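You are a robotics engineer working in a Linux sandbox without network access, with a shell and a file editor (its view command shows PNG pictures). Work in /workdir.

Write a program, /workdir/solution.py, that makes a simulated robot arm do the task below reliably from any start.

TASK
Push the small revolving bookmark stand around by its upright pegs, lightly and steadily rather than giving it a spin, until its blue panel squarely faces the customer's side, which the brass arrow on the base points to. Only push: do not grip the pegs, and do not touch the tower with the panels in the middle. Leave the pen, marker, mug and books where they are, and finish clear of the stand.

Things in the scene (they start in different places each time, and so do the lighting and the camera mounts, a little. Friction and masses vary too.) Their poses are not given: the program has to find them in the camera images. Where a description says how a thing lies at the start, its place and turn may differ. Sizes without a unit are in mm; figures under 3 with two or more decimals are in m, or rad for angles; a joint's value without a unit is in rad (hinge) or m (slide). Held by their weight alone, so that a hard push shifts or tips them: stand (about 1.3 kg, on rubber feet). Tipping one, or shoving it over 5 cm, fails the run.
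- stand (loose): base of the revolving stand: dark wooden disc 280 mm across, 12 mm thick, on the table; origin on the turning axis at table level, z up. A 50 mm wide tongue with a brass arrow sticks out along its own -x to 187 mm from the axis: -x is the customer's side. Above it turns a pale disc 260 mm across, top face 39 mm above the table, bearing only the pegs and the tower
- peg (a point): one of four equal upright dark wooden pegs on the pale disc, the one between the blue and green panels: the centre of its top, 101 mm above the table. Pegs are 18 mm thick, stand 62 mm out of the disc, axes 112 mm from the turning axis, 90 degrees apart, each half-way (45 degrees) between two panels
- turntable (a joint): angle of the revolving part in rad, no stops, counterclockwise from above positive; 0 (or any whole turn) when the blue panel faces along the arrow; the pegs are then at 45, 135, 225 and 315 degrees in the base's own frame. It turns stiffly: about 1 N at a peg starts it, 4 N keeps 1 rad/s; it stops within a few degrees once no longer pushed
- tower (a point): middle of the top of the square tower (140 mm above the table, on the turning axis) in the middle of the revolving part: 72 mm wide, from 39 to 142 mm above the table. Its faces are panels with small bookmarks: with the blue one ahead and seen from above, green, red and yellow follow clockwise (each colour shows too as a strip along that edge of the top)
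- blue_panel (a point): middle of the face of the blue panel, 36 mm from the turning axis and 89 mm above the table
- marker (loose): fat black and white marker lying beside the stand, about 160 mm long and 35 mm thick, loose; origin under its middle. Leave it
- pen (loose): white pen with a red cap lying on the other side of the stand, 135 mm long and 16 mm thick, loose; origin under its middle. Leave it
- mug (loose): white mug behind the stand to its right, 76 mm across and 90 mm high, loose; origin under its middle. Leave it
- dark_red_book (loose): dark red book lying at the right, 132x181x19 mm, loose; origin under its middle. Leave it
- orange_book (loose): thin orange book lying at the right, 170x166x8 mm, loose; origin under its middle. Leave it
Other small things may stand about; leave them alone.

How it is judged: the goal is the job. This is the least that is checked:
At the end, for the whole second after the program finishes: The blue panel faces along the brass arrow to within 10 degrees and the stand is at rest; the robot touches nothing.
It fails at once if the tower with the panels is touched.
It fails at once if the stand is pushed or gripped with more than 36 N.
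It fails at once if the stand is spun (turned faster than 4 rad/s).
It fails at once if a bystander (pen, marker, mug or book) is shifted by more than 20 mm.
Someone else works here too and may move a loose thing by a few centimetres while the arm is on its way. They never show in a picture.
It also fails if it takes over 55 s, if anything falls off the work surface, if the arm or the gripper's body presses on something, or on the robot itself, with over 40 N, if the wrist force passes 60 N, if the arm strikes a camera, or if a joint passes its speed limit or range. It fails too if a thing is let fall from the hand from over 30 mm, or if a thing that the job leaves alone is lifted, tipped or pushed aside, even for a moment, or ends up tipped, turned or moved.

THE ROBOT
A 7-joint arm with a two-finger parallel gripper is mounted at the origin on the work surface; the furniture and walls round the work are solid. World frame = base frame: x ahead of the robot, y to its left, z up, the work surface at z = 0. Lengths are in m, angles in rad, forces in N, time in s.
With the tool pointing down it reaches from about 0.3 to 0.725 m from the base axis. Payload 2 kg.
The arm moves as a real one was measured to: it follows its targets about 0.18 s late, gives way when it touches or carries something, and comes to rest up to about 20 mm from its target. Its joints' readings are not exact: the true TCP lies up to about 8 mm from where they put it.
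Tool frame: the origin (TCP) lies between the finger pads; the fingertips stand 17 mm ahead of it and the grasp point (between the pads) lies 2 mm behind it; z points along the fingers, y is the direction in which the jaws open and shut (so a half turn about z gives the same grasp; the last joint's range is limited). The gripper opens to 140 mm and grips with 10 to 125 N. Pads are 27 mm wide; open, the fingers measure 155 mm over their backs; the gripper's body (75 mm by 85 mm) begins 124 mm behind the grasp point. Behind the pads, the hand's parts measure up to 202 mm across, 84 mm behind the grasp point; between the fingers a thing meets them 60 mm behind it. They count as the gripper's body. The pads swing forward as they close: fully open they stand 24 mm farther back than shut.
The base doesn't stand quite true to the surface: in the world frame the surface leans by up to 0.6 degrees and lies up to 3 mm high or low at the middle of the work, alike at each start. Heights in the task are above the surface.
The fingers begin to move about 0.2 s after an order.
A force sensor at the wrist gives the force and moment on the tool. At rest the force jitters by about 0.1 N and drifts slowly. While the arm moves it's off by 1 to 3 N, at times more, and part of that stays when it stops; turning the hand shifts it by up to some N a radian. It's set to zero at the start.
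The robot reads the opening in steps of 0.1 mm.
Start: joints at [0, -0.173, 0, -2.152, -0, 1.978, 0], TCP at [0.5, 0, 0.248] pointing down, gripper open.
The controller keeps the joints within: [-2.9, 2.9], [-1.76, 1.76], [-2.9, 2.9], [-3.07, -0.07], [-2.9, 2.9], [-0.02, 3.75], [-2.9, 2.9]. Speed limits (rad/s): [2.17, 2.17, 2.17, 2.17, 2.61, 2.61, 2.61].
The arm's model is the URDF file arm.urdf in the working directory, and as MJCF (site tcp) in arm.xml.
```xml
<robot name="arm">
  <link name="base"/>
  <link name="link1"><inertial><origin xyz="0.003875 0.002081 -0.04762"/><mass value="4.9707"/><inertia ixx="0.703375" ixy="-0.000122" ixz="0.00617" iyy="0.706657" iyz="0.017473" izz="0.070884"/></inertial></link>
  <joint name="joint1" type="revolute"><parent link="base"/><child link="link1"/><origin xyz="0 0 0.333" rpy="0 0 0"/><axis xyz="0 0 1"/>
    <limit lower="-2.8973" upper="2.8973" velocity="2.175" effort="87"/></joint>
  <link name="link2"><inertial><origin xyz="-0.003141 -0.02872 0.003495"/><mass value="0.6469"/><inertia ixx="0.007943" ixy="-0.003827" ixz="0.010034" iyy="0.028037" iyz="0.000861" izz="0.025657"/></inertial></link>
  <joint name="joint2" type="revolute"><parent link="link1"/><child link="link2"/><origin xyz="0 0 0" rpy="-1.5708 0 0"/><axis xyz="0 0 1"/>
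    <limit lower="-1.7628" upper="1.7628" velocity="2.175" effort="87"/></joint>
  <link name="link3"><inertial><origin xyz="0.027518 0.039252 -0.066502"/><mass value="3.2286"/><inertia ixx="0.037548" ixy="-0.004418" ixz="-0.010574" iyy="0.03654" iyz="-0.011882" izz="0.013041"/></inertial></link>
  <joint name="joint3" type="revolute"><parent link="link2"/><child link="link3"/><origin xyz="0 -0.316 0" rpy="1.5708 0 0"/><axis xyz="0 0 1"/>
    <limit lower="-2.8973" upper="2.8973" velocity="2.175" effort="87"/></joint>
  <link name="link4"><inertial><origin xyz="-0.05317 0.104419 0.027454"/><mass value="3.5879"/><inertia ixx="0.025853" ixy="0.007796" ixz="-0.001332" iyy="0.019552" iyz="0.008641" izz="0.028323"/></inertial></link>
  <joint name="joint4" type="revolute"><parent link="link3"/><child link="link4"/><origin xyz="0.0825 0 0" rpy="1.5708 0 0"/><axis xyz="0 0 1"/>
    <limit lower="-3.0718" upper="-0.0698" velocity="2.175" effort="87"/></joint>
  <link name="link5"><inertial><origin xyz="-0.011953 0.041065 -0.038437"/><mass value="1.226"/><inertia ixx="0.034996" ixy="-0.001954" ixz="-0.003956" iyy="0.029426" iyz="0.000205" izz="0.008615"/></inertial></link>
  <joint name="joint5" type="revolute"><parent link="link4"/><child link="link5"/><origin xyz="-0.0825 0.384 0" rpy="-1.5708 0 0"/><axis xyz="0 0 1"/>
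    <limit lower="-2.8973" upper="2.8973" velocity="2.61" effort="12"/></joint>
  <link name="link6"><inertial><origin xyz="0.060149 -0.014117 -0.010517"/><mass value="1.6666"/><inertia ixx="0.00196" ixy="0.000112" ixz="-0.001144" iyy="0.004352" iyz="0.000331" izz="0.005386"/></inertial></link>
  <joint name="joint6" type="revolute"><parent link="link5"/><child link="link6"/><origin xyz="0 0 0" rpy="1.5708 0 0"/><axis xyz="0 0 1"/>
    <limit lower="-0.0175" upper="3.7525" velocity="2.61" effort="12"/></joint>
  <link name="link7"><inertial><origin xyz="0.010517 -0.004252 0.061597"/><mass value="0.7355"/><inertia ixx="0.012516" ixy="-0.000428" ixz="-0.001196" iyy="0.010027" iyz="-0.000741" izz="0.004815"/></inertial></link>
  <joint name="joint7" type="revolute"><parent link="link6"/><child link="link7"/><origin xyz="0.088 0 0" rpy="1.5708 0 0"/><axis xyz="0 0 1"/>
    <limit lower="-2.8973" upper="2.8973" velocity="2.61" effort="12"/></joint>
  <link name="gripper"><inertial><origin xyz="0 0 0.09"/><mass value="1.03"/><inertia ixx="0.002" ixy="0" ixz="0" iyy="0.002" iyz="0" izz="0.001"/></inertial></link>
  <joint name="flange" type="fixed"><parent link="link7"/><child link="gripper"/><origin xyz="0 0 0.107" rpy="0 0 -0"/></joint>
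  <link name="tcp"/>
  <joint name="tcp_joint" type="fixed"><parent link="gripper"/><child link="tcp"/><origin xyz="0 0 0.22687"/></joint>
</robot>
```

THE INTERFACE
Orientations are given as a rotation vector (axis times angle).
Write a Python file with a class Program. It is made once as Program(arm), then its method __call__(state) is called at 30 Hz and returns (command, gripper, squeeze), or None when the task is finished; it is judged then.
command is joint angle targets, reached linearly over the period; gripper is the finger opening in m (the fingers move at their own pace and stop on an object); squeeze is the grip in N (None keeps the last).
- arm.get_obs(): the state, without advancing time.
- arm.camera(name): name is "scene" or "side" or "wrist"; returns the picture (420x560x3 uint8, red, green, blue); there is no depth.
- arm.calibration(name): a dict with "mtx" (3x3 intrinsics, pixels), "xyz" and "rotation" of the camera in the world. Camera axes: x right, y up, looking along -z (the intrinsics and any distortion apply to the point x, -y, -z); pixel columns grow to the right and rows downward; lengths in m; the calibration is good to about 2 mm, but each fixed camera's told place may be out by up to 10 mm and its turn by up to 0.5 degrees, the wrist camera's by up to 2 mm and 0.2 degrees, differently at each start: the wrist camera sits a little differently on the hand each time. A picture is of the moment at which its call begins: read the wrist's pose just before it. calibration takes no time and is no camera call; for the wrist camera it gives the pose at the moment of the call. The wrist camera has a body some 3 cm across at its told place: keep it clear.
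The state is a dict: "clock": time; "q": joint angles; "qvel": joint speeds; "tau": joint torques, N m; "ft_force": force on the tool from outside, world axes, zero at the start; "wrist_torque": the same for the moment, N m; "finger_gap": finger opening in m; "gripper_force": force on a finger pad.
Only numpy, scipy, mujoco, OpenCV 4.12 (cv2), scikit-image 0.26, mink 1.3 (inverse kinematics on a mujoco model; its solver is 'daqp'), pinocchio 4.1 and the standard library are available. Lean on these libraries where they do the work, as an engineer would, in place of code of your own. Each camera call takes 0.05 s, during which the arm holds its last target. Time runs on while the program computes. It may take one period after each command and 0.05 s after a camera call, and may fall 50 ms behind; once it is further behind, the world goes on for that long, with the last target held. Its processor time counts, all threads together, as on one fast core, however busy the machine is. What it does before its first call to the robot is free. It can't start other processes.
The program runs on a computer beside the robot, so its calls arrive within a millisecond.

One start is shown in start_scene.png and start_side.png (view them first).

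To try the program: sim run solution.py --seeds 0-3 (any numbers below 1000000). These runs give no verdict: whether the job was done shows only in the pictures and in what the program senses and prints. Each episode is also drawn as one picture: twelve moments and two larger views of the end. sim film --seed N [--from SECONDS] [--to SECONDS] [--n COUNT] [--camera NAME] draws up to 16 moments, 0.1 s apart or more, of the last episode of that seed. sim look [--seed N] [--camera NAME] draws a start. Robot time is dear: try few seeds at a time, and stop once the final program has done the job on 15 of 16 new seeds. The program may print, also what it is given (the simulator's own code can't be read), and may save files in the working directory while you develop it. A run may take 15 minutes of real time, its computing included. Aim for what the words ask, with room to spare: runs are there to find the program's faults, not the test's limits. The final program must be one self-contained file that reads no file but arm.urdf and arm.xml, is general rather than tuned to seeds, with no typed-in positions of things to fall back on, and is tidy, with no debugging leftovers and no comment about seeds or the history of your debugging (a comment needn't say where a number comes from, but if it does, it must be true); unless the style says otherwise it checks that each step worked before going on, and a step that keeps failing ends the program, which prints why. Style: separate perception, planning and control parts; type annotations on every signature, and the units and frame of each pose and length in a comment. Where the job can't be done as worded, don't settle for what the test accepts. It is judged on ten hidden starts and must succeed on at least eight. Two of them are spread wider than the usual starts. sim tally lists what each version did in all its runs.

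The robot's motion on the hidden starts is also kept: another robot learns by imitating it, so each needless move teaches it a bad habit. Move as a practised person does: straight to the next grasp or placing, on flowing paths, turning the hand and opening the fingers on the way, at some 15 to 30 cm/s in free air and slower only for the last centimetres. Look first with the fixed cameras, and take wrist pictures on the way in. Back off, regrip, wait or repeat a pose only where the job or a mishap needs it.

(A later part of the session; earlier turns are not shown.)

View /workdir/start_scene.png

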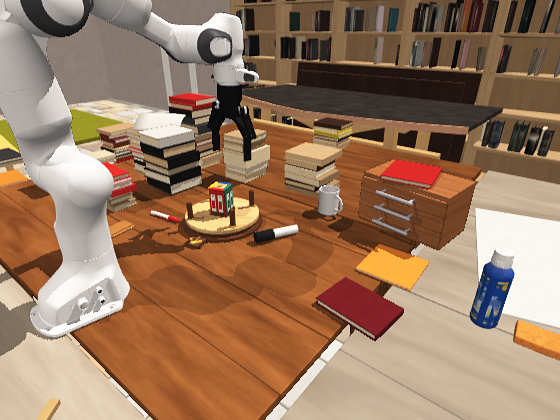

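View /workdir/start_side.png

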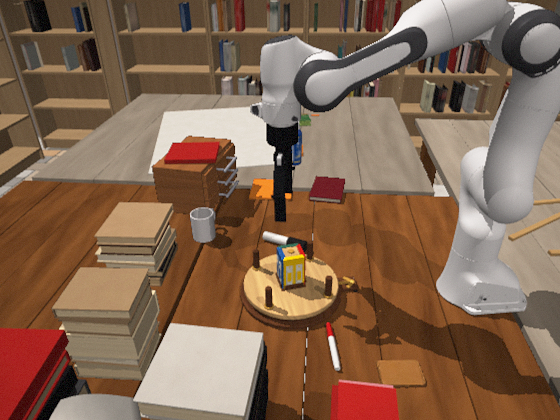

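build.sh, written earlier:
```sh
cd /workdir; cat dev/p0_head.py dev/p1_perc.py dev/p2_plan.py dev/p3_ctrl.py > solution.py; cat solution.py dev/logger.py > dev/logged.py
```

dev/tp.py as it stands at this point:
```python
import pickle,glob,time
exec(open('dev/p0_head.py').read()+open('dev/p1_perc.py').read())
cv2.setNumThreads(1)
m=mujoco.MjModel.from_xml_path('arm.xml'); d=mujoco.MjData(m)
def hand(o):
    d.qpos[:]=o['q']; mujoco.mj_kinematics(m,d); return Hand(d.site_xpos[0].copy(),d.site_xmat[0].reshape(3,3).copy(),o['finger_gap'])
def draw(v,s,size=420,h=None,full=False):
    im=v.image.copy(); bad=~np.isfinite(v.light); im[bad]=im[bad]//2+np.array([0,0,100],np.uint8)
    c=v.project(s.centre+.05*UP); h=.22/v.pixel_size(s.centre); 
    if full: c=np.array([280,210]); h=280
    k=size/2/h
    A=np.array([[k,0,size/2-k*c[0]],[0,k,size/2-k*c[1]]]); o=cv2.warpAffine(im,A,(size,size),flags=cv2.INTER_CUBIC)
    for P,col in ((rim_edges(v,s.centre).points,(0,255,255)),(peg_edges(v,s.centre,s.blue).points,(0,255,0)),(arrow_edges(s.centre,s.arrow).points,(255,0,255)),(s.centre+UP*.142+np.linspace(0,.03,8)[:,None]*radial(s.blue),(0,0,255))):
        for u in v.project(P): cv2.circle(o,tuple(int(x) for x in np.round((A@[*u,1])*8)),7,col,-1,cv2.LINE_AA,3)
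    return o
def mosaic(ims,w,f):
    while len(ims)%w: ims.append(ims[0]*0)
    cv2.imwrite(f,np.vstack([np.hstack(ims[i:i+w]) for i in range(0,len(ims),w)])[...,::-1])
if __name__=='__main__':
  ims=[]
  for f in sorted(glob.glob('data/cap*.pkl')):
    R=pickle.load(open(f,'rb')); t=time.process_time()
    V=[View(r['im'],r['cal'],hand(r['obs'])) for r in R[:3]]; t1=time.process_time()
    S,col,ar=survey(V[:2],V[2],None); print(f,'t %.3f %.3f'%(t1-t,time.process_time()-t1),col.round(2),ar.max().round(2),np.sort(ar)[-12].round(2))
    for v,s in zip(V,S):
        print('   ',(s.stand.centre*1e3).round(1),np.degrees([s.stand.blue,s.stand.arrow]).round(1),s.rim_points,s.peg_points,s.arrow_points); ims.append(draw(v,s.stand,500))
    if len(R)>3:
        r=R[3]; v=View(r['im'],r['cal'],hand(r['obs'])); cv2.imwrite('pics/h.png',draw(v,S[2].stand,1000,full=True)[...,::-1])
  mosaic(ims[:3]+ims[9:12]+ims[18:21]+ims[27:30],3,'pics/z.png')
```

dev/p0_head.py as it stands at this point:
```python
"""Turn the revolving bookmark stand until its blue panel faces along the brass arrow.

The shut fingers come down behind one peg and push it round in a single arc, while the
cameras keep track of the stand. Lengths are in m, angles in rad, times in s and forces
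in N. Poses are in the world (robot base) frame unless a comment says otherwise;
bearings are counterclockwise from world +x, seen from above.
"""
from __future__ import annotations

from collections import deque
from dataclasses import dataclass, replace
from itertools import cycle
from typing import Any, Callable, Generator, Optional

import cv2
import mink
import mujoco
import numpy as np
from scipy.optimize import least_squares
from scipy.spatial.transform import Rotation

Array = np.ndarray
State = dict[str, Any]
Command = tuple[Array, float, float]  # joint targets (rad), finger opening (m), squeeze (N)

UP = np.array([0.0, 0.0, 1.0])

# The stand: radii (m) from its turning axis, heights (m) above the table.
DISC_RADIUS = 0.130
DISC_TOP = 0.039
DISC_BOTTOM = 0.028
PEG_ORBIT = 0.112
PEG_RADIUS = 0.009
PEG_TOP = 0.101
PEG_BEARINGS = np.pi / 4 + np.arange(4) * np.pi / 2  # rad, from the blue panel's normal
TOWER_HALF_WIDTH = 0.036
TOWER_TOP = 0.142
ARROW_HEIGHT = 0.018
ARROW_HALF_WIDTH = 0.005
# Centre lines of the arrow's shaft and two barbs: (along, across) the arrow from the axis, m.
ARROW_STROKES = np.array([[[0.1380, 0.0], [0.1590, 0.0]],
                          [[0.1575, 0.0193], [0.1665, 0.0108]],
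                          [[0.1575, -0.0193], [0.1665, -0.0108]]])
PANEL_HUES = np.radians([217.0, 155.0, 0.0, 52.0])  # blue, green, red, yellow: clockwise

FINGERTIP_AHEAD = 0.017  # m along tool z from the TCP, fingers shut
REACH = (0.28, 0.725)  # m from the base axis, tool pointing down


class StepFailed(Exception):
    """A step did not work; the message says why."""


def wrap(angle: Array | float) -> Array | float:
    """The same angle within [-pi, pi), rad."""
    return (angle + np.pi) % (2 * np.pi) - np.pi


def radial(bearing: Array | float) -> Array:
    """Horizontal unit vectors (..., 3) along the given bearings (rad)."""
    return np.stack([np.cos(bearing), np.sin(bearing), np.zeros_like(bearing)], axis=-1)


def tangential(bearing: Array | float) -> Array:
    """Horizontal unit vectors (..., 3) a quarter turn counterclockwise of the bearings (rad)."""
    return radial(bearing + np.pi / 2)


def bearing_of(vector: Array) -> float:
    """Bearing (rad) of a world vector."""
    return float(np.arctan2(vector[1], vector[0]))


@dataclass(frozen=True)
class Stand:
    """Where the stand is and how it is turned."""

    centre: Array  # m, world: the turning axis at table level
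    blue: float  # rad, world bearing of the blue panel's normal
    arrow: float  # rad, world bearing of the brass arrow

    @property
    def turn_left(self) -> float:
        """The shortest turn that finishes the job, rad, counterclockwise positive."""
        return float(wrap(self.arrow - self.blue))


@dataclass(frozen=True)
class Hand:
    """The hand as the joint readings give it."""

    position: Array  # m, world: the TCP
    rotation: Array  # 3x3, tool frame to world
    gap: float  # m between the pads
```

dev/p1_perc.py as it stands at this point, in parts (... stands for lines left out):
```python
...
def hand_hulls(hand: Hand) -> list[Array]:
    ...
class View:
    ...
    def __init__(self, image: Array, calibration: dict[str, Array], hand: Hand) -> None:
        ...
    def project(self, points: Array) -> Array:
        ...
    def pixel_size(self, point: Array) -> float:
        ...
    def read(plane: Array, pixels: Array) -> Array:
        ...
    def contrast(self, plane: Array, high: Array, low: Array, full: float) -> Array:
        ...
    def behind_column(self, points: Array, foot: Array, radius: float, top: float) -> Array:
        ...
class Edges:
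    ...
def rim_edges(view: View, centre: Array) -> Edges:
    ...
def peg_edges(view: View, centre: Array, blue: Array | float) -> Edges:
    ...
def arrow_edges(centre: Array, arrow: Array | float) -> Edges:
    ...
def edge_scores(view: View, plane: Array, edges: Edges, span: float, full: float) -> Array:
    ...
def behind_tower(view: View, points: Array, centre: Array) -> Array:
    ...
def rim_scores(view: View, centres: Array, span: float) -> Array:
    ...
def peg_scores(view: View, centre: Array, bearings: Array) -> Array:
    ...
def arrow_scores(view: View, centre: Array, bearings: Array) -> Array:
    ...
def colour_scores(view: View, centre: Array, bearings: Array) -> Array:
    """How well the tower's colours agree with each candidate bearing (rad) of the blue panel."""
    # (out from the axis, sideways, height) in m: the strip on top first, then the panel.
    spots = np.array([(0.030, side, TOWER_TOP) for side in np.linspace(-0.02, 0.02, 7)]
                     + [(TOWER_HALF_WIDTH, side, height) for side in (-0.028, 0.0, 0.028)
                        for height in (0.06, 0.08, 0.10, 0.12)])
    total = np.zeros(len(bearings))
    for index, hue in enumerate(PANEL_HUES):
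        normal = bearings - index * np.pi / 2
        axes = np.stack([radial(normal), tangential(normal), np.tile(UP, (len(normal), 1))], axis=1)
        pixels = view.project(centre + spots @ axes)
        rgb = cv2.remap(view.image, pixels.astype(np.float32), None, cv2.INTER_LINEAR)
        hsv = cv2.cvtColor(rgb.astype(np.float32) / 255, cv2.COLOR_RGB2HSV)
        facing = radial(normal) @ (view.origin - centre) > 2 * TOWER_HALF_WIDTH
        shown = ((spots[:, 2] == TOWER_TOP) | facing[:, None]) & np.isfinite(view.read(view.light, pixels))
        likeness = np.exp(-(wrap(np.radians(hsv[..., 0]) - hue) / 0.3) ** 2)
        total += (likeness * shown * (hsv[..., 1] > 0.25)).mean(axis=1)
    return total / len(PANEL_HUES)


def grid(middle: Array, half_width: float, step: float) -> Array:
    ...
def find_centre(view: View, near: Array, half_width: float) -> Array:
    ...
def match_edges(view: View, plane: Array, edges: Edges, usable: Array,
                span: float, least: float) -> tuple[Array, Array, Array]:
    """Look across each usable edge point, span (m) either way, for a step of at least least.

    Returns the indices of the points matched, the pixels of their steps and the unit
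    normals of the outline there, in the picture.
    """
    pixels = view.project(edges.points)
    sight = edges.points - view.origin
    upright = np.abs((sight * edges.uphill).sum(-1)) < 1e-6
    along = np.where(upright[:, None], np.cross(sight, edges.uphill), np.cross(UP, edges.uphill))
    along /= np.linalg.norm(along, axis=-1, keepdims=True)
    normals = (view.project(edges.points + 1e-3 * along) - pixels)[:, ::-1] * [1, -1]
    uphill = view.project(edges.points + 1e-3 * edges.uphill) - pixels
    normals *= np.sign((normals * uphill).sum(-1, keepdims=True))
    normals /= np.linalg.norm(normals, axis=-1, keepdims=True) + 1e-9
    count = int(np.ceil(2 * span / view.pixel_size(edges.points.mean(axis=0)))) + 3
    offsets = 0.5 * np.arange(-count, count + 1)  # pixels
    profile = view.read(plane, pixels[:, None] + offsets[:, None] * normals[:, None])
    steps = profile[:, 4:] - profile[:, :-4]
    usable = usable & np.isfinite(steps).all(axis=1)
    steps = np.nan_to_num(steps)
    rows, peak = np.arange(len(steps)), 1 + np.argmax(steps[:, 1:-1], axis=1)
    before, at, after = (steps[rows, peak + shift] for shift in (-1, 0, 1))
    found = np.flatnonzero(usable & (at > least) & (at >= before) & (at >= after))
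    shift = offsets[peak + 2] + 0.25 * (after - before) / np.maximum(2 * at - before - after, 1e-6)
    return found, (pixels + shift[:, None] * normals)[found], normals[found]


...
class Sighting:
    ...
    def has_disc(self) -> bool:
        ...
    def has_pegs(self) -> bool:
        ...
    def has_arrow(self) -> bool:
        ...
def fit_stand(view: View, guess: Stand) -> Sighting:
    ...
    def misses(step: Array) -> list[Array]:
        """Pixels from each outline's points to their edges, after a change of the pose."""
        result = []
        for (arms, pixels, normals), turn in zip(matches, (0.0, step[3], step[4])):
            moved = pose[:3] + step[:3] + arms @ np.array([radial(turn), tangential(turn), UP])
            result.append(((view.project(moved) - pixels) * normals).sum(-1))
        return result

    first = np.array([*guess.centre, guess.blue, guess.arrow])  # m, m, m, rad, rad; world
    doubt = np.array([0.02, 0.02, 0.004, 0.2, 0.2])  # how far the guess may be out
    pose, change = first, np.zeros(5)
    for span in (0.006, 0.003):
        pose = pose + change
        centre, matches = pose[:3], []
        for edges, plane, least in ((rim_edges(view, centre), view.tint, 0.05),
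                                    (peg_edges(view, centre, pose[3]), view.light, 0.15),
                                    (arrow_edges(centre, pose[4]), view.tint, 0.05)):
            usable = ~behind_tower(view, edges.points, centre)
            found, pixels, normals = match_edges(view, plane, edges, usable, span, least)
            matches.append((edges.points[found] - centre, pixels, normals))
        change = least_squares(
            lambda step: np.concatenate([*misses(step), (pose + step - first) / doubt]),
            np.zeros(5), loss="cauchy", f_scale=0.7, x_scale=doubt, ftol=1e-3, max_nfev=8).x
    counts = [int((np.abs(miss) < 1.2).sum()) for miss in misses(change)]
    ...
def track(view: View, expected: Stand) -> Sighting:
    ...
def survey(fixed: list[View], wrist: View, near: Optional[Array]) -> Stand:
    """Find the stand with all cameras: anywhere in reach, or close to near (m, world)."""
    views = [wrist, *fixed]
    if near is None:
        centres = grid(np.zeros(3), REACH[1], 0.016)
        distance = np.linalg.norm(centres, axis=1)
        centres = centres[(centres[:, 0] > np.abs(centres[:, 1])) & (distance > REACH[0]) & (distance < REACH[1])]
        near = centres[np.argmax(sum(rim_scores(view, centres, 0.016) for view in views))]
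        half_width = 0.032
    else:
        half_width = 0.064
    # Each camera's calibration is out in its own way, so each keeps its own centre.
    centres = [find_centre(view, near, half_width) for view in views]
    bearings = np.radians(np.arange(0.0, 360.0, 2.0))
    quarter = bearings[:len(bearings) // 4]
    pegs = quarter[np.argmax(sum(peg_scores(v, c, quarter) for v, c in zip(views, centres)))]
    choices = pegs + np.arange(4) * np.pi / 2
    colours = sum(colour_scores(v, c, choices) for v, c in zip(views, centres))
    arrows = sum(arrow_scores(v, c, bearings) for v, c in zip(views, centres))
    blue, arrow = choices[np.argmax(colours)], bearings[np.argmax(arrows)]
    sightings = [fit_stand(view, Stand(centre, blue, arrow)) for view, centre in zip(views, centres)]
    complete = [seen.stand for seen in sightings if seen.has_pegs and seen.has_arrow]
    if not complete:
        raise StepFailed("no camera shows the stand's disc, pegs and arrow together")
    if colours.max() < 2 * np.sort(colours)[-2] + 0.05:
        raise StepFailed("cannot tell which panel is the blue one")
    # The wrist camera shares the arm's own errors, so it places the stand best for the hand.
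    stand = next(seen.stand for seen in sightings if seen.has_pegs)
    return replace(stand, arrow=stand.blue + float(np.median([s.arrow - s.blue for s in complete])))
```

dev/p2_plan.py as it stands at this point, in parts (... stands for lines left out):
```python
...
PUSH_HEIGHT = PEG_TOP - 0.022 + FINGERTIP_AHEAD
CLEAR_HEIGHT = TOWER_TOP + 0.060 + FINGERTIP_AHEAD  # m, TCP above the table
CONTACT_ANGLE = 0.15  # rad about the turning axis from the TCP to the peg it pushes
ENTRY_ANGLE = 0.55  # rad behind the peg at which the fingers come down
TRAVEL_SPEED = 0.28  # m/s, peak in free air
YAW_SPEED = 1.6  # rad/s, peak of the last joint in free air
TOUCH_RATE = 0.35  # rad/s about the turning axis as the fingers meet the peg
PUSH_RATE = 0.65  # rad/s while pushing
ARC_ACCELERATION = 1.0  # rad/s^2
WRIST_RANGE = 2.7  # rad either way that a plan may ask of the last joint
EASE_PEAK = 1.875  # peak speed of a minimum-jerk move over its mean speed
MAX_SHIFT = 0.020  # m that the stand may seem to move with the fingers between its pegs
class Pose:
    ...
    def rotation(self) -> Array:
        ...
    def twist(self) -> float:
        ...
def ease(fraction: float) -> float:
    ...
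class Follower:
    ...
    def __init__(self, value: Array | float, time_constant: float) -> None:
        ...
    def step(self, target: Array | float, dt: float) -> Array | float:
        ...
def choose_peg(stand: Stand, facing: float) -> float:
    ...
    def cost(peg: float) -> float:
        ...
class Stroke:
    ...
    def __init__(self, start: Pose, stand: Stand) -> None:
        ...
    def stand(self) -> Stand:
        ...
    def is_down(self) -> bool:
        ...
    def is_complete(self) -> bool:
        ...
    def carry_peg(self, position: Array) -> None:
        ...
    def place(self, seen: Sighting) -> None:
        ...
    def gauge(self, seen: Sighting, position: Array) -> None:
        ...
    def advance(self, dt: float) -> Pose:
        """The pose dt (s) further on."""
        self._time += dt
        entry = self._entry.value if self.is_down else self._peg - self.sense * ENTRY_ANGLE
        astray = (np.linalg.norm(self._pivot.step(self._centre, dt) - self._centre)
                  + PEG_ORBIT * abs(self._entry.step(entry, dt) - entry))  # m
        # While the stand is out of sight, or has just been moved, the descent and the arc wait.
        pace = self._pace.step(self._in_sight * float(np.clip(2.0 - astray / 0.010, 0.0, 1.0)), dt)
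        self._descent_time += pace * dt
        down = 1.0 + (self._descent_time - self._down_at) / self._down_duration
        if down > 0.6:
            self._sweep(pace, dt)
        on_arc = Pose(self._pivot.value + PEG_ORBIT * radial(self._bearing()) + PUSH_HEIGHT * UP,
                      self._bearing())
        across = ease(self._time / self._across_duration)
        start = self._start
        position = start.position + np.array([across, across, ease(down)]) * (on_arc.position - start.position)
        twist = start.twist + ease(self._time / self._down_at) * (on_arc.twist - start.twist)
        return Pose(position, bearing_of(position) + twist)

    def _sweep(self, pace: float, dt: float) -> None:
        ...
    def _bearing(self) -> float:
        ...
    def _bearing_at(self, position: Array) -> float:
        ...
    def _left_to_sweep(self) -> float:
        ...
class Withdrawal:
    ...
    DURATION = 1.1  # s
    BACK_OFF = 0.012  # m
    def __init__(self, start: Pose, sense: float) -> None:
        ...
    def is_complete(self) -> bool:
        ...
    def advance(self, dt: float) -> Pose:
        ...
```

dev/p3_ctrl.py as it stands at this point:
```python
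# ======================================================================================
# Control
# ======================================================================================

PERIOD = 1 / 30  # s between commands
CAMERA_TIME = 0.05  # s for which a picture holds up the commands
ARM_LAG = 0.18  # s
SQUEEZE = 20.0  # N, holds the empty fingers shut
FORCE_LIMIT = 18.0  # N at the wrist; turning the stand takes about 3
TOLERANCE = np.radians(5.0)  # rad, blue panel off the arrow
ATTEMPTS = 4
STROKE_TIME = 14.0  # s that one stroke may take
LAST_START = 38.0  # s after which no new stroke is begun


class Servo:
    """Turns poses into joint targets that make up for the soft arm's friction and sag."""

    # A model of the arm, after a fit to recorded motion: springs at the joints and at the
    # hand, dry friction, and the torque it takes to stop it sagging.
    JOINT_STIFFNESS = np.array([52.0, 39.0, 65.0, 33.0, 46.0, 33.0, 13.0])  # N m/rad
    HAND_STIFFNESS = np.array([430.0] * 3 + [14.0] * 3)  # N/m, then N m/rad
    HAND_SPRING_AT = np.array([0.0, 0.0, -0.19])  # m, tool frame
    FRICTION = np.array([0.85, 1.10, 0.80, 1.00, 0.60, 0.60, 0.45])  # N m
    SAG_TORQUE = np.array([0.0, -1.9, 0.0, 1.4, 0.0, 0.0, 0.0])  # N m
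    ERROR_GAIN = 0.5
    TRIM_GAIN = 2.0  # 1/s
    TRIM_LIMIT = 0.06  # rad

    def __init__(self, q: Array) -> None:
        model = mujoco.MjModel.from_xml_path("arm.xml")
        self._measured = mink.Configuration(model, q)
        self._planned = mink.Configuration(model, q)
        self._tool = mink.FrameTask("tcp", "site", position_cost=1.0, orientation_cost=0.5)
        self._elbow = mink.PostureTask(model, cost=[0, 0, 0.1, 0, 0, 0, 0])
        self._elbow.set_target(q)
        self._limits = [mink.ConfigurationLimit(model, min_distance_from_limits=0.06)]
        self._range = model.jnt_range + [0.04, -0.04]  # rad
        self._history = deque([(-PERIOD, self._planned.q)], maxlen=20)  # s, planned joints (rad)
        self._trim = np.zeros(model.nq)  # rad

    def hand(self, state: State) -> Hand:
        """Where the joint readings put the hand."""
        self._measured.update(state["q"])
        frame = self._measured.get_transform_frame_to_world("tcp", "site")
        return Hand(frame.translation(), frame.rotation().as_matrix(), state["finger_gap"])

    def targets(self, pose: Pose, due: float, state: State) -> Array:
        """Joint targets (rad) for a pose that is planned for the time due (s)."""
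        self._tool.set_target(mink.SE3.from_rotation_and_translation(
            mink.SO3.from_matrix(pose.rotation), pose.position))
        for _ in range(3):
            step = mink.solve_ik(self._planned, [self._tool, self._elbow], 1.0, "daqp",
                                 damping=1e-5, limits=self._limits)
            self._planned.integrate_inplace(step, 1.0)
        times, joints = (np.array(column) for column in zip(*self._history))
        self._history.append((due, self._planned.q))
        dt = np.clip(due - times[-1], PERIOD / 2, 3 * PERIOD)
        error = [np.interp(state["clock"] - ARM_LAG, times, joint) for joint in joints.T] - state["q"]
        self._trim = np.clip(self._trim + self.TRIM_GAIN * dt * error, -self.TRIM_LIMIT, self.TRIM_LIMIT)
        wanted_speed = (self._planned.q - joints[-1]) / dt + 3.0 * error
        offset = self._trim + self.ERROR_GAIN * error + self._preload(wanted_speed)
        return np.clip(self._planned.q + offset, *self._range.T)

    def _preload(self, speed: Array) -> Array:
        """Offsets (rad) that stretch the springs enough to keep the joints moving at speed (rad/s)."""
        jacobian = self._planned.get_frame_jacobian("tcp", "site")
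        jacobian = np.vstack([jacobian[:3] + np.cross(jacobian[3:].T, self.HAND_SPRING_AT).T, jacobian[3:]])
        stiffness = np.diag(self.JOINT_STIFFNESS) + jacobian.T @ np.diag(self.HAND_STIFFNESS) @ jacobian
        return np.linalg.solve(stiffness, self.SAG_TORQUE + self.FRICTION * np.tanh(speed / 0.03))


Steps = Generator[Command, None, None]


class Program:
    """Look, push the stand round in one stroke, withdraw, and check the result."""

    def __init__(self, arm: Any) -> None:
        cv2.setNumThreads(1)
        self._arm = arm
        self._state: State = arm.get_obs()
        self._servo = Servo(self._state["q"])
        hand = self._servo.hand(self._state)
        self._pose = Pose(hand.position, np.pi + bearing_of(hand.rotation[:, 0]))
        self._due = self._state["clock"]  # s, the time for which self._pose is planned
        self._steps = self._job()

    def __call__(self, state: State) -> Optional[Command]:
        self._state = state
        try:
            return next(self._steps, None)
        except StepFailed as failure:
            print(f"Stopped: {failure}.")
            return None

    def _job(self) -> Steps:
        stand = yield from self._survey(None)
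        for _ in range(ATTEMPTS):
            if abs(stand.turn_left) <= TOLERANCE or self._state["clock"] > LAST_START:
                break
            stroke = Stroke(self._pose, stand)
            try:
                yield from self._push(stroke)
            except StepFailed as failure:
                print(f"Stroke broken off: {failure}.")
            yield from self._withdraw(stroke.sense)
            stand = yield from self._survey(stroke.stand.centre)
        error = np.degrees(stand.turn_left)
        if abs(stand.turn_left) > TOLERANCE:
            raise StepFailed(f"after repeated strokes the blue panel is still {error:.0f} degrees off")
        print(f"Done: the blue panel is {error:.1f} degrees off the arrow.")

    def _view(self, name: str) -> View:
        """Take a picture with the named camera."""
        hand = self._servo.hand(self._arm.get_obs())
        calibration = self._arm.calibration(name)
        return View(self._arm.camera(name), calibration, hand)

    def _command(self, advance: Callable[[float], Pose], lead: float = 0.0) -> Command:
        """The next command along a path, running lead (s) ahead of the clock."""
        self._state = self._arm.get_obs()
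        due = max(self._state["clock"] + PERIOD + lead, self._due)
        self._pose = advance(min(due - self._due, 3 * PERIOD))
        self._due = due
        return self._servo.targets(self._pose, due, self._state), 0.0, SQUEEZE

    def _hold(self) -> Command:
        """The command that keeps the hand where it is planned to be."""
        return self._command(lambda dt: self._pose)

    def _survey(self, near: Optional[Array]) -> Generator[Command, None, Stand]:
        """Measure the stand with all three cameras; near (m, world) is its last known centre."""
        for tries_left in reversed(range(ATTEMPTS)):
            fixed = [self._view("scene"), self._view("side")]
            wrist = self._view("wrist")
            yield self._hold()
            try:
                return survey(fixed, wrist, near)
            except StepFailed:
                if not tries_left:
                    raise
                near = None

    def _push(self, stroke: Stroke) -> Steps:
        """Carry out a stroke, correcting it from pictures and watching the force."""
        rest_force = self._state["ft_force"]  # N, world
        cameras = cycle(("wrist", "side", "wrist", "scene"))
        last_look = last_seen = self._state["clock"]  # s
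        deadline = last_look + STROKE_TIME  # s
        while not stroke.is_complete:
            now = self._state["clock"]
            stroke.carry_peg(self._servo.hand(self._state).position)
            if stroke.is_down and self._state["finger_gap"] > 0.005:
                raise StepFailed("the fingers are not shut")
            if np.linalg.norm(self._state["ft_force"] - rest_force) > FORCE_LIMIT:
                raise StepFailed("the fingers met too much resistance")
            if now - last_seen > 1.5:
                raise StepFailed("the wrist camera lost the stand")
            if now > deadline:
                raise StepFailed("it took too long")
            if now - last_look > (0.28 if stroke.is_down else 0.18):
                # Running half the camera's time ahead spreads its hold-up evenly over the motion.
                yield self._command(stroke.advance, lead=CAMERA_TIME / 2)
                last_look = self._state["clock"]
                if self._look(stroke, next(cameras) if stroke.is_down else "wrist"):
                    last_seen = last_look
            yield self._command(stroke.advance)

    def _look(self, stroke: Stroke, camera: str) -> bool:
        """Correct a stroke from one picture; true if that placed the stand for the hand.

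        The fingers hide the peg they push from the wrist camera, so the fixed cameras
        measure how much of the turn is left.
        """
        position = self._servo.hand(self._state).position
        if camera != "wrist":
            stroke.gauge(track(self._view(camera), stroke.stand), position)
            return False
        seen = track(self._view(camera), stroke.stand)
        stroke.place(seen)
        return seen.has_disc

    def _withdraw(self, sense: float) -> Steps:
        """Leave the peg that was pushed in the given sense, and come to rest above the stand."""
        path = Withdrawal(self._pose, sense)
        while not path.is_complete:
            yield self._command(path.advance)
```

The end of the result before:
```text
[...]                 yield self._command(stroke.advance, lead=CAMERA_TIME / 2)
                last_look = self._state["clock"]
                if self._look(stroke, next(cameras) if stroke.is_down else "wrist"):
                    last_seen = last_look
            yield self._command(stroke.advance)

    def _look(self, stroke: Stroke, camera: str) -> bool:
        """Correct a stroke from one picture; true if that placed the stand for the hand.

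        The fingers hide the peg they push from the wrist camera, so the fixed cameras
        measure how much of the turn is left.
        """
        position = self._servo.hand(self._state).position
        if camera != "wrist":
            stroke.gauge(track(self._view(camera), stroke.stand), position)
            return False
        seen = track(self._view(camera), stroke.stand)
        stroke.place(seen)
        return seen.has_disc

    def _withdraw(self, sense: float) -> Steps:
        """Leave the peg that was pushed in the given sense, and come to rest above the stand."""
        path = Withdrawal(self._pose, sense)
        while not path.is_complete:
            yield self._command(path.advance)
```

```bash
cd /workdir; python - <<'E'
exec(open('dev/ed.py').read())
sub('dev/p0_head.py',("REACH = (0.28,","REACH = (0.30,"))
sub('dev/p1_perc.py',
("""        shown = ((spots[:, 2] == TOWER_TOP) | facing[:, None]) & np.isfinite(view.read(view.light, pixels))
""","""        in_view = np.isfinite(view.read(view.light, pixels))
        shown = in_view & ((spots[:, 2] == TOWER_TOP) | facing[:, None])
"""),
("""        centres = centres[(centres[:, 0] > np.abs(centres[:, 1])) & (distance > REACH[0]) & (distance < REACH[1])]
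""","""        ahead = centres[:, 0] > np.abs(centres[:, 1])
        centres = centres[ahead & (distance > REACH[0]) & (distance < REACH[1])]
"""),
("""    upright = np.abs((sight * edges.uphill).sum(-1)) < 1e-6
    along = np.where(upright[:, None],""","""    # A peg's side runs square to the line of sight; the other outlines are level.
    edge_on = np.abs((sight * edges.uphill).sum(-1)) < 1e-6
    along = np.where(edge_on[:, None],"""),
("for a step of at least least.","for a step greater than least."),
("""        return result

    first =""","""        return result

    def residuals(step: Array) -> Array:
        \"\"\"The misses, and the distance from the guess in units of its doubt.\"\"\"
        return np.concatenate([*misses(step), (pose + step - first) / doubt])

    first ="""),
("""        change = least_squares(
            lambda step: np.concatenate([*misses(step), (pose + step - first) / doubt]),
            np.zeros(5), loss="cauchy", f_scale=0.7, x_scale=doubt, ftol=1e-3, max_nfev=8).x
""","""        change = least_squares(residuals, np.zeros(5), loss="cauchy", f_scale=0.7, x_scale=doubt,
                               ftol=1e-3, max_nfev=8).x
"""))
sub('dev/p2_plan.py',("""        position = start.position + np.array([across, across, ease(down)]) * (on_arc.position - start.position)
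""","""        blend = np.array([across, across, ease(down)])
        position = start.position + blend * (on_arc.position - start.position)
"""))
sub('dev/p3_ctrl.py',("""        jacobian = np.vstack([jacobian[:3] + np.cross(jacobian[3:].T, self.HAND_SPRING_AT).T, jacobian[3:]])
""","""        linear = jacobian[:3] + np.cross(jacobian[3:].T, self.HAND_SPRING_AT).T
        jacobian = np.vstack([linear, jacobian[3:]])
"""),
("""    def _hold(self) -> Command:
        \"\"\"The command that keeps the hand where it is planned to be.\"\"\"
        return self._command(lambda dt: self._pose)
""","""    def _stay(self, dt: float) -> Pose:
        \"\"\"The path that keeps the hand where it is for dt (s).\"\"\"
        return self._pose
"""),("yield self._hold()","yield self._command(self._stay)"),
("    def _job(self) -> Steps:\n","    def _job(self) -> Steps:\n        \"\"\"The whole task; a further stroke is made only if the last one fell short.\"\"\"\n"),
("        The fingers hide the peg they push from the wrist camera, so the fixed cameras\n        measure","        The fingers can hide the pushed peg from the wrist camera, so the fixed cameras\n        measure"))
E
sh dev/build.sh
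cat > dev/wide.py <<'E'
exec(open('dev/tune.py').read().split("class S2")[0])
def run(c,blue,arrow):
    S=Sim(P,Q0,1/240); sv=Servo(Q0); stand=Stand(np.array([*c,0]),np.radians(blue),np.radians(arrow))
    sk=Stroke(Pose(hand(dict(q=Q0,finger_gap=0)).position,np.pi),stand); t=0; hist=[Q0]; log=[]; due=0; k=0; u=Q0
    def adv(n,u0,u1):
        nonlocal t
        for i in range(n): t+=1/240; hist.append(u0+(u1-u0)*(i+1)/n); S.step(hist[max(-len(hist),-19)],np.zeros(3))
    while not sk.is_complete:
        k+=1; per=8 if sk.is_down else 5
        if k%per==0: adv(12,u,u)
        nd=t+PERIOD+(.025 if (k+1)%per==0 else 0); pose=sk.advance(nd-due); due=nd
        un=sv.targets(pose,due,dict(clock=t,q=S.d.qpos.copy())); adv(8,u,un); u=un
        pos=hand(dict(q=S.d.qpos,finger_gap=0)).position; r=np.hypot(*(pos-stand.centre)[:2])
        log.append((abs(r-.112)*sk.is_down,r if pos[2]-.017<.15 else 1,np.minimum(S.d.qpos-m.jnt_range[:,0],m.jnt_range[:,1]-S.d.qpos).min(),(abs(S.d.qvel)/([2.17]*4+[2.61]*3)).max(),np.linalg.norm(S.Js@S.d.qvel)))
    L=np.array(log); return L[:,0].max()*1e3,L[:,1].min()*1e3,L[:,2].min(),L[:,3].max(),L[:,4].max(),t
rng=np.random.default_rng(1); O=[];C=[]
for i in range(150):
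    a=180+rng.uniform(-50,50); c=(rng.uniform(.40,.66),rng.uniform(-.24,.14)); C.append((*c,a)); O.append(run(c,a+rng.choice([-1,1])*rng.uniform(50,180),a))
O=np.array(O); print('raderr, r_min_low, jmargin, jspeed, v, t'); print(O.min(0),O.max(0),sep='\n'); print([np.round(C[i],2) for i in (O[:,0].argmax(),O[:,1].argmin(),O[:,2].argmin())])
E
OMP_NUM_THREADS=1 python dev/wide.py
```

```text
raderr, r_min_low, jmargin, jspeed, v, t
[  1.543 105.221   0.108   0.324   0.247   3.817]
[  3.813 110.912   0.918   0.714   0.334   8.8  ]
[array([  0.47,   0.07, 156.72]), array([  0.63,   0.1 , 210.29]), array([  0.42,   0.  , 166.58])]
```

```bash
cd /workdir; sim run solution.py --seeds 100-107
```

```text
seed 100: ran (7.23 s)
  peaks (forces smoothed over 0.04 s; joint_speed as a share of its limit): {'wrist_N': 4.19, 'joint_speed': 0.7}
  printed:
    Done: the blue panel is 1.1 degrees off the arrow.
seed 101: ran (8.72 s, 0.05 s of it while the program computed)
  peaks (forces smoothed over 0.04 s; joint_speed as a share of its limit): {'wrist_N': 4.01, 'joint_speed': 0.45}
  printed:
    Done: the blue panel is -0.2 degrees off the arrow.
seed 102: ran (8.9 s, 0.05 s of it while the program computed)
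  peaks (forces smoothed over 0.04 s; joint_speed as a share of its limit): {'wrist_N': 3.91, 'joint_speed': 0.48}
  printed:
    Done: the blue panel is 0.4 degrees off the arrow.
seed 103: ran (7.87 s, 0.05 s of it while the program computed)
  peaks (forces smoothed over 0.04 s; joint_speed as a share of its limit): {'wrist_N': 4.04, 'joint_speed': 0.43}
  printed:
    Done: the blue panel is 1.0 degrees off the arrow.
seed 104: ran (9.23 s)
  peaks (forces smoothed over 0.04 s; joint_speed as a share of its limit): {'wrist_N': 3.89, 'joint_speed': 0.37}
  printed:
    Done: the blue panel is -0.1 degrees off the arrow.
seed 105: ran (9.42 s, 0.05 s of it while the program computed)
  peaks (forces smoothed over 0.04 s; joint_speed as a share of its limit): {'wrist_N': 4.16, 'joint_speed': 0.6}
  printed:
    Done: the blue panel is 0.1 degrees off the arrow.
seed 106: ran (7.04 s, 0.06 s of it while the program computed)
  peaks (forces smoothed over 0.04 s; joint_speed as a share of its limit): {'wrist_N': 3.95, 'joint_speed': 0.49}
  printed:
    Done: the blue panel is 0.8 degrees off the arrow.
seed 107: ran (10.83 s)
  peaks (forces smoothed over 0.04 s; joint_speed as a share of its limit): {'wrist_N': 4.9, 'joint_speed': 0.69}
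  printed:
    Done: the blue panel is 0.8 degrees off the arrow.
seed 100 drawn, picture: /workdir/pics/film_31_100.png
seed 101 drawn, picture: /workdir/pics/film_31_101.png
seed 102 drawn, picture: /workdir/pics/film_31_102.png
seed 103 drawn, picture: /workdir/pics/film_31_103.png
seed 104 drawn, picture: /workdir/pics/film_31_104.png
seed 105 drawn, picture: /workdir/pics/film_31_105.png
seed 106 drawn, picture: /workdir/pics/film_31_106.png
seed 107 drawn, picture: /workdir/pics/film_31_107.png
8 run
```

```bash
cd /workdir; sim run solution.py --seeds 108-115; python - <<'E'
import cv2,glob,numpy as np
fs=[sorted(glob.glob('pics/film_*_%d.png'%s))[-1] for s in range(100,116)]
for h in (0,1):
    ims=[cv2.resize(cv2.imread(f)[675:],None,fx=.8,fy=.8,interpolation=cv2.INTER_AREA) for f in fs[8*h:8*h+8]]
    cv2.imwrite('pics/end%d.png'%h,np.vstack([np.hstack(ims[i:i+2]) for i in range(0,8,2)]))
E
sim tally
```

View /workdir/pics/end0.png

View /workdir/pics/end1.png

```text
seed 108: ran (8.41 s, 0.06 s of it while the program computed)
  peaks (forces smoothed over 0.04 s; joint_speed as a share of its limit): {'wrist_N': 4.01, 'joint_speed': 0.33}
  printed:
    Done: the blue panel is -0.2 degrees off the arrow.
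seed 109: ran (9.58 s)
  peaks (forces smoothed over 0.04 s; joint_speed as a share of its limit): {'wrist_N': 3.91, 'joint_speed': 0.7}
  printed:
    Done: the blue panel is 0.3 degrees off the arrow.
seed 110: ran (8.66 s, 0.06 s of it while the program computed)
  peaks (forces smoothed over 0.04 s; joint_speed as a share of its limit): {'wrist_N': 3.98, 'joint_speed': 0.35}
  printed:
    Done: the blue panel is -0.5 degrees off the arrow.
seed 111: ran (8.85 s, 0.07 s of it while the program computed)
  peaks (forces smoothed over 0.04 s; joint_speed as a share of its limit): {'wrist_N': 3.98, 'joint_speed': 0.7}
  printed:
    Done: the blue panel is 1.3 degrees off the arrow.
seed 112: ran (7.55 s, 0.08 s of it while the program computed)
  peaks (forces smoothed over 0.04 s; joint_speed as a share of its limit): {'wrist_N': 3.71, 'joint_speed': 0.39}
  printed:
    Done: the blue panel is 0.7 degrees off the arrow.
seed 113: ran (10.18 s)
  peaks (forces smoothed over 0.04 s; joint_speed as a share of its limit): {'wrist_N': 4.03, 'joint_speed': 0.68}
  printed:
    Done: the blue panel is 0.5 degrees off the arrow.
seed 114: ran (9.4 s)
  peaks (forces smoothed over 0.04 s; joint_speed as a share of its limit): {'wrist_N': 4.14, 'joint_speed': 0.48}
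  printed:
    Done: the blue panel is 0.3 degrees off the arrow.
seed 115: ran (7.22 s, 0.05 s of it while the program computed)
  peaks (forces smoothed over 0.04 s; joint_speed as a share of its limit): {'wrist_N': 3.56, 'joint_speed': 0.67}
  printed:
    Done: the blue panel is -1.3 degrees off the arrow.
seed 108 drawn, picture: /workdir/pics/film_39_108.png
seed 109 drawn, picture: /workdir/pics/film_39_109.png
seed 110 drawn, picture: /workdir/pics/film_39_110.png
seed 111 drawn, picture: /workdir/pics/film_39_111.png
seed 112 drawn, picture: /workdir/pics/film_39_112.png
seed 113 drawn, picture: /workdir/pics/film_39_113.png
seed 114 drawn, picture: /workdir/pics/film_39_114.png
seed 115 drawn, picture: /workdir/pics/film_39_115.png
8 run
version 1, dev/capture.py: 2 runs, on seeds 0-1; peak wrist force 0 N, highest fall 0 mm, largest shift of a thing to be left alone 0 mm
version 2, dev/capture.py: 10 runs, on seeds 2-11; peak wrist force 0 N, highest fall 0 mm, largest shift of a thing to be left alone 0 mm
version 3, dev/logged.py: 2 runs, on seeds 0-1; peak wrist force 10 N, highest fall 0 mm, largest shift of a thing to be left alone 0 mm
version 4, dev/logged.py: 4 runs, on seeds 2-5; peak wrist force 4 N, highest fall 0 mm, largest shift of a thing to be left alone 0 mm
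version 5, dev/nudged.py: 5 runs, on seeds 6-10; peak wrist force 4 N, highest fall 0 mm, largest shift of a thing to be left alone 0 mm
version 6, solution.py as it stands: 16 runs, on seeds 100-115; peak wrist force 5 N, highest fall 0 mm, largest shift of a thing to be left alone 0 mm
```

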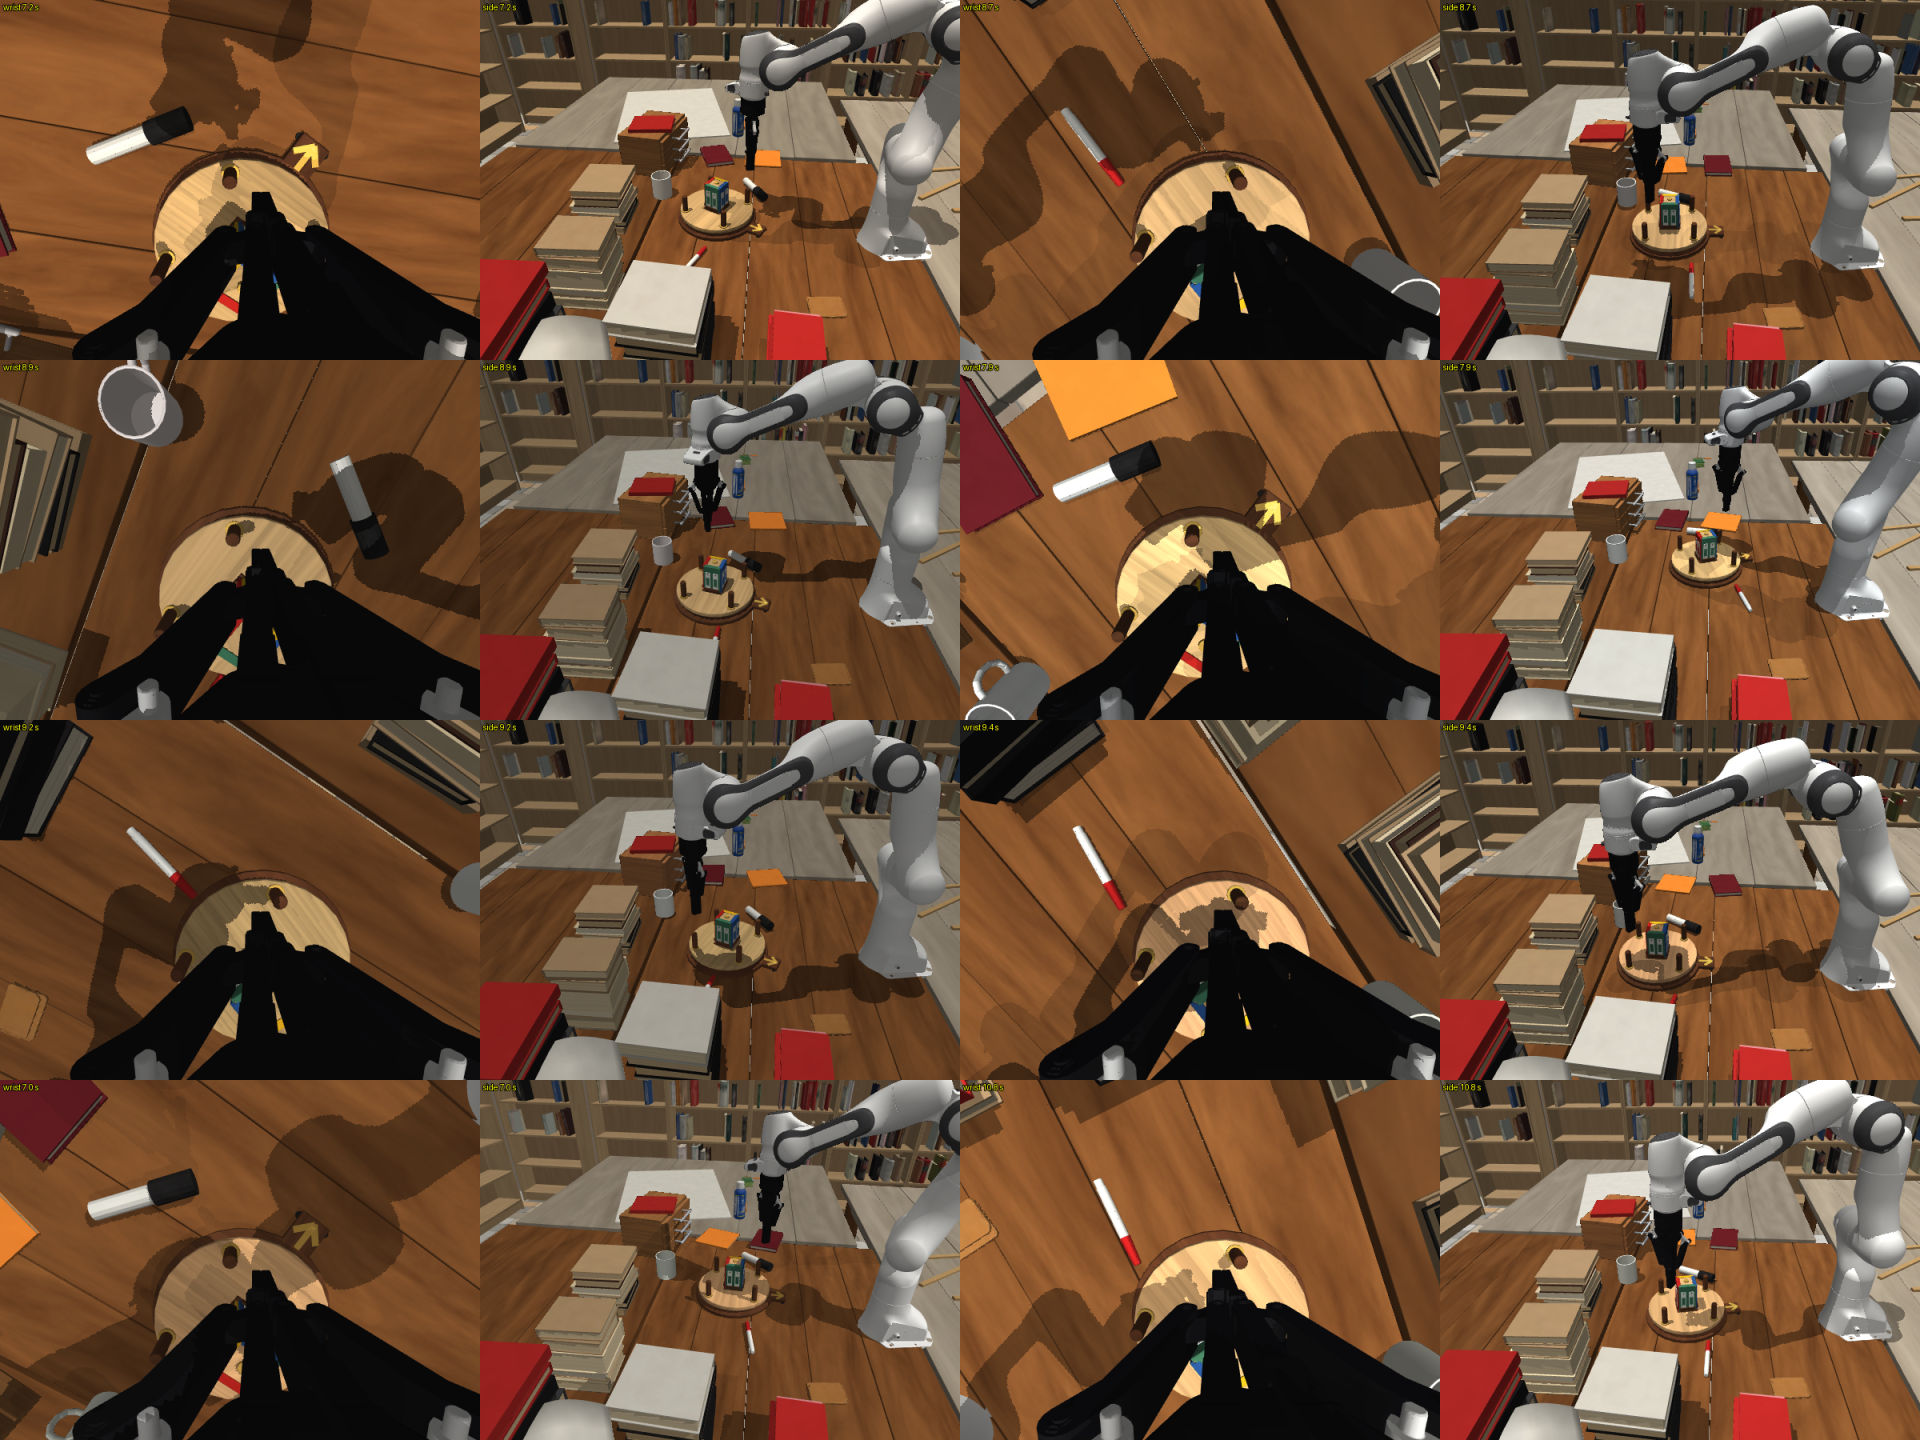

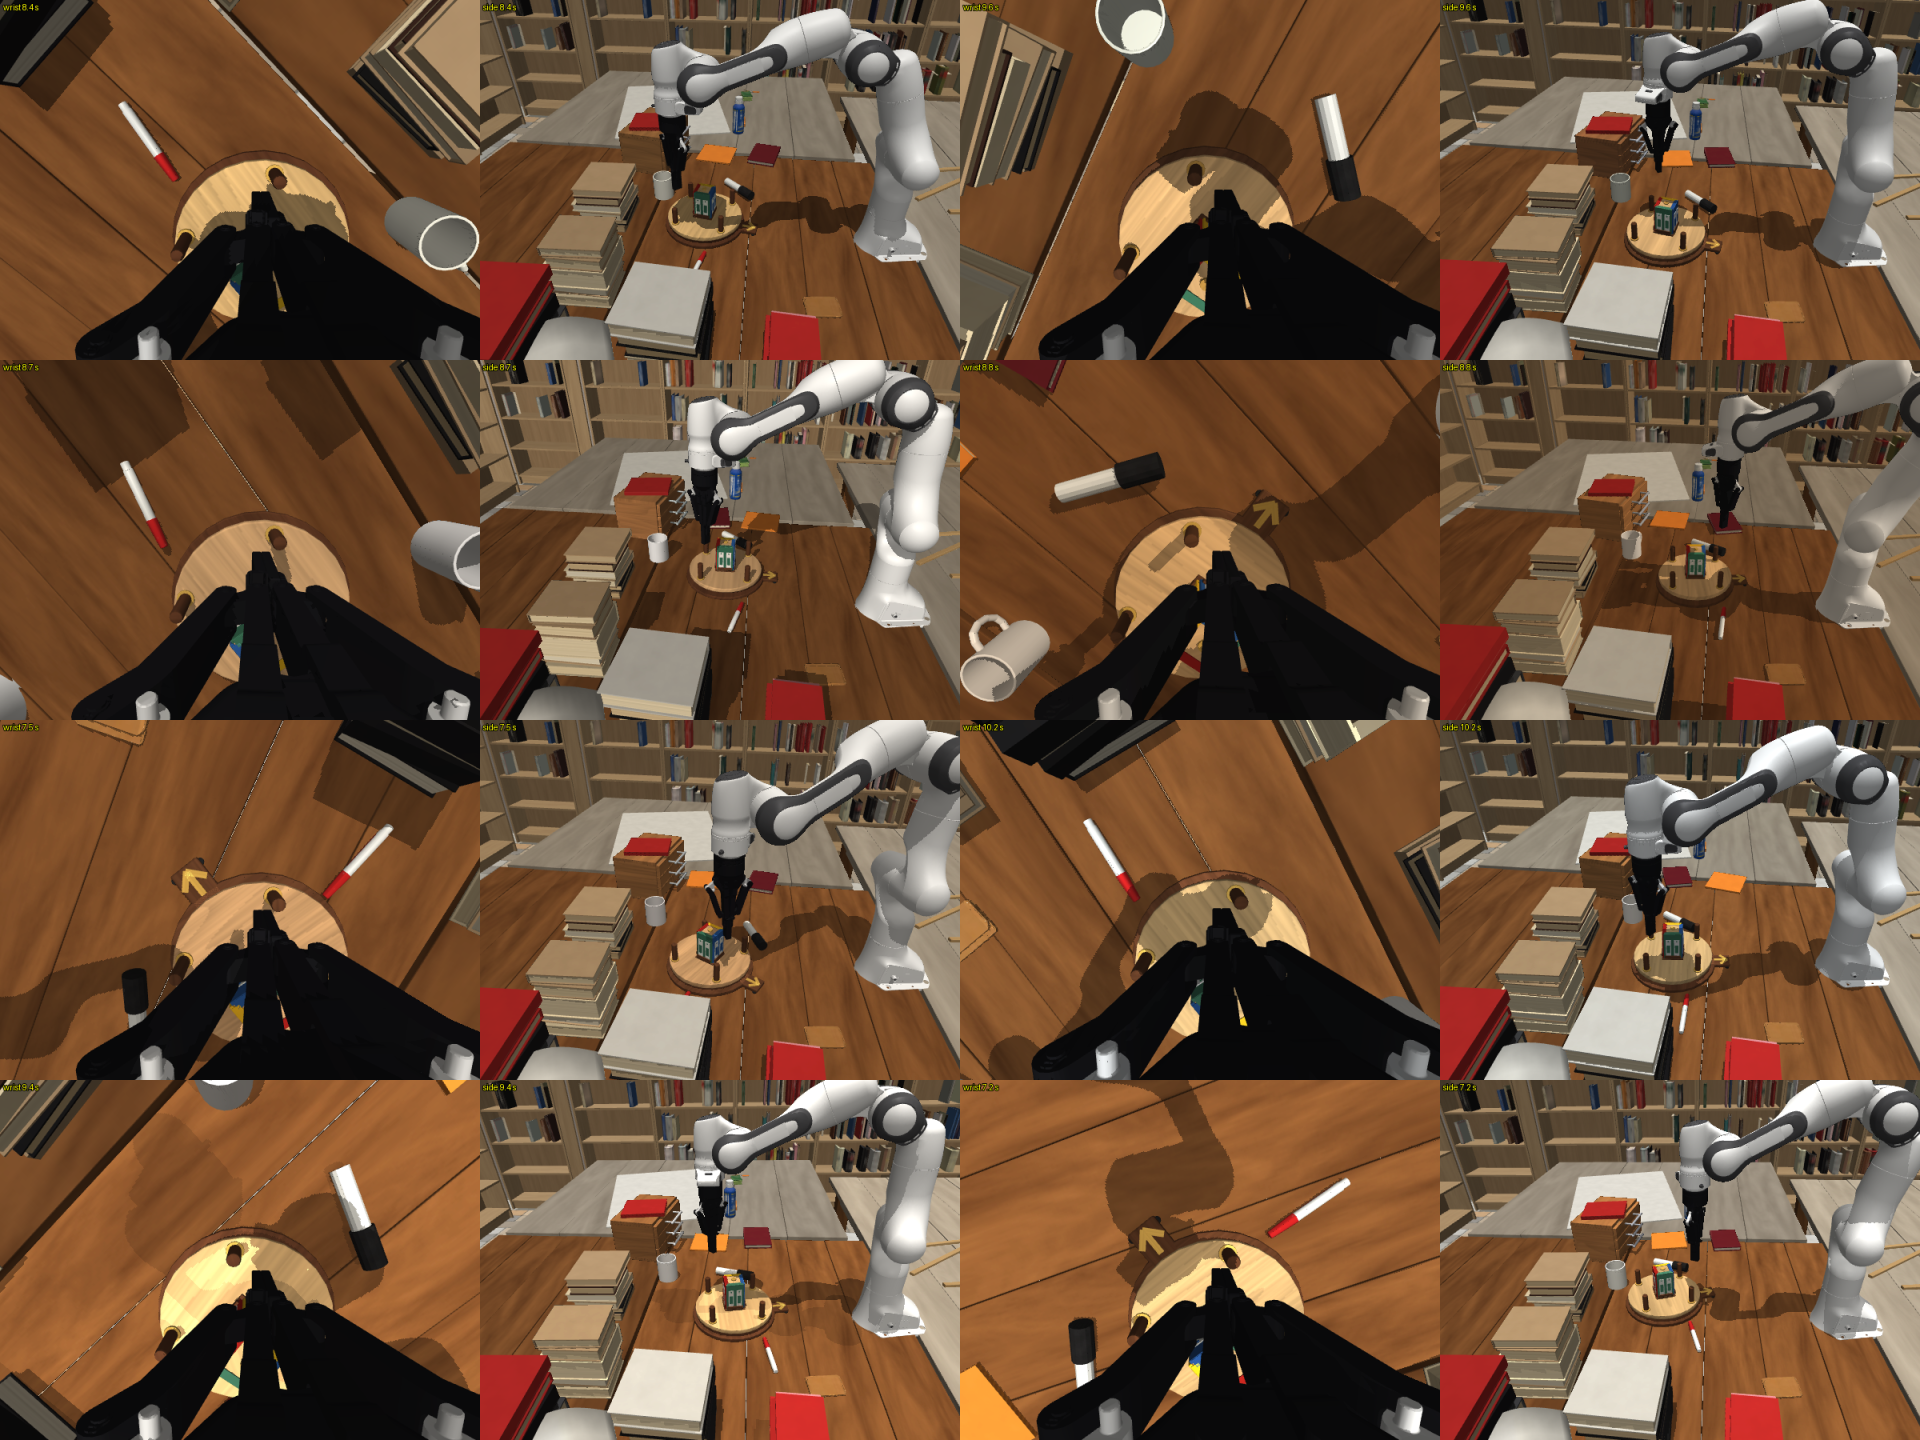

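```bash
cd /workdir; python - <<'E'
import ast,re
s=open('solution.py').read(); t=ast.parse(s)
print('unannotated:',[n.name for n in ast.walk(t) if isinstance(n,ast.FunctionDef) and (n.returns is None or any(a.annotation is None and a.arg!='self' for a in n.args.args))])
names=set(re.findall(r'^([A-Z_]+) =',s,re.M))|{n.name for n in ast.walk(t) if isinstance(n,(ast.FunctionDef,ast.ClassDef))}
print('unused:',[n for n in names if len(re.findall(r'\b'+n+r'\b',s))<2]); print(re.findall(r'seed|pickle|open\(|lambda',s), len(s.splitlines()))
E
sim tally | tail -1
```

```text
unannotated: []
unused: ['Program', '__call__']
[] 812
version 6, solution.py as it stands: 16 runs, on seeds 100-115; peak wrist force 5 N, highest fall 0 mm, largest shift of a thing to be left alone 0 mm
```

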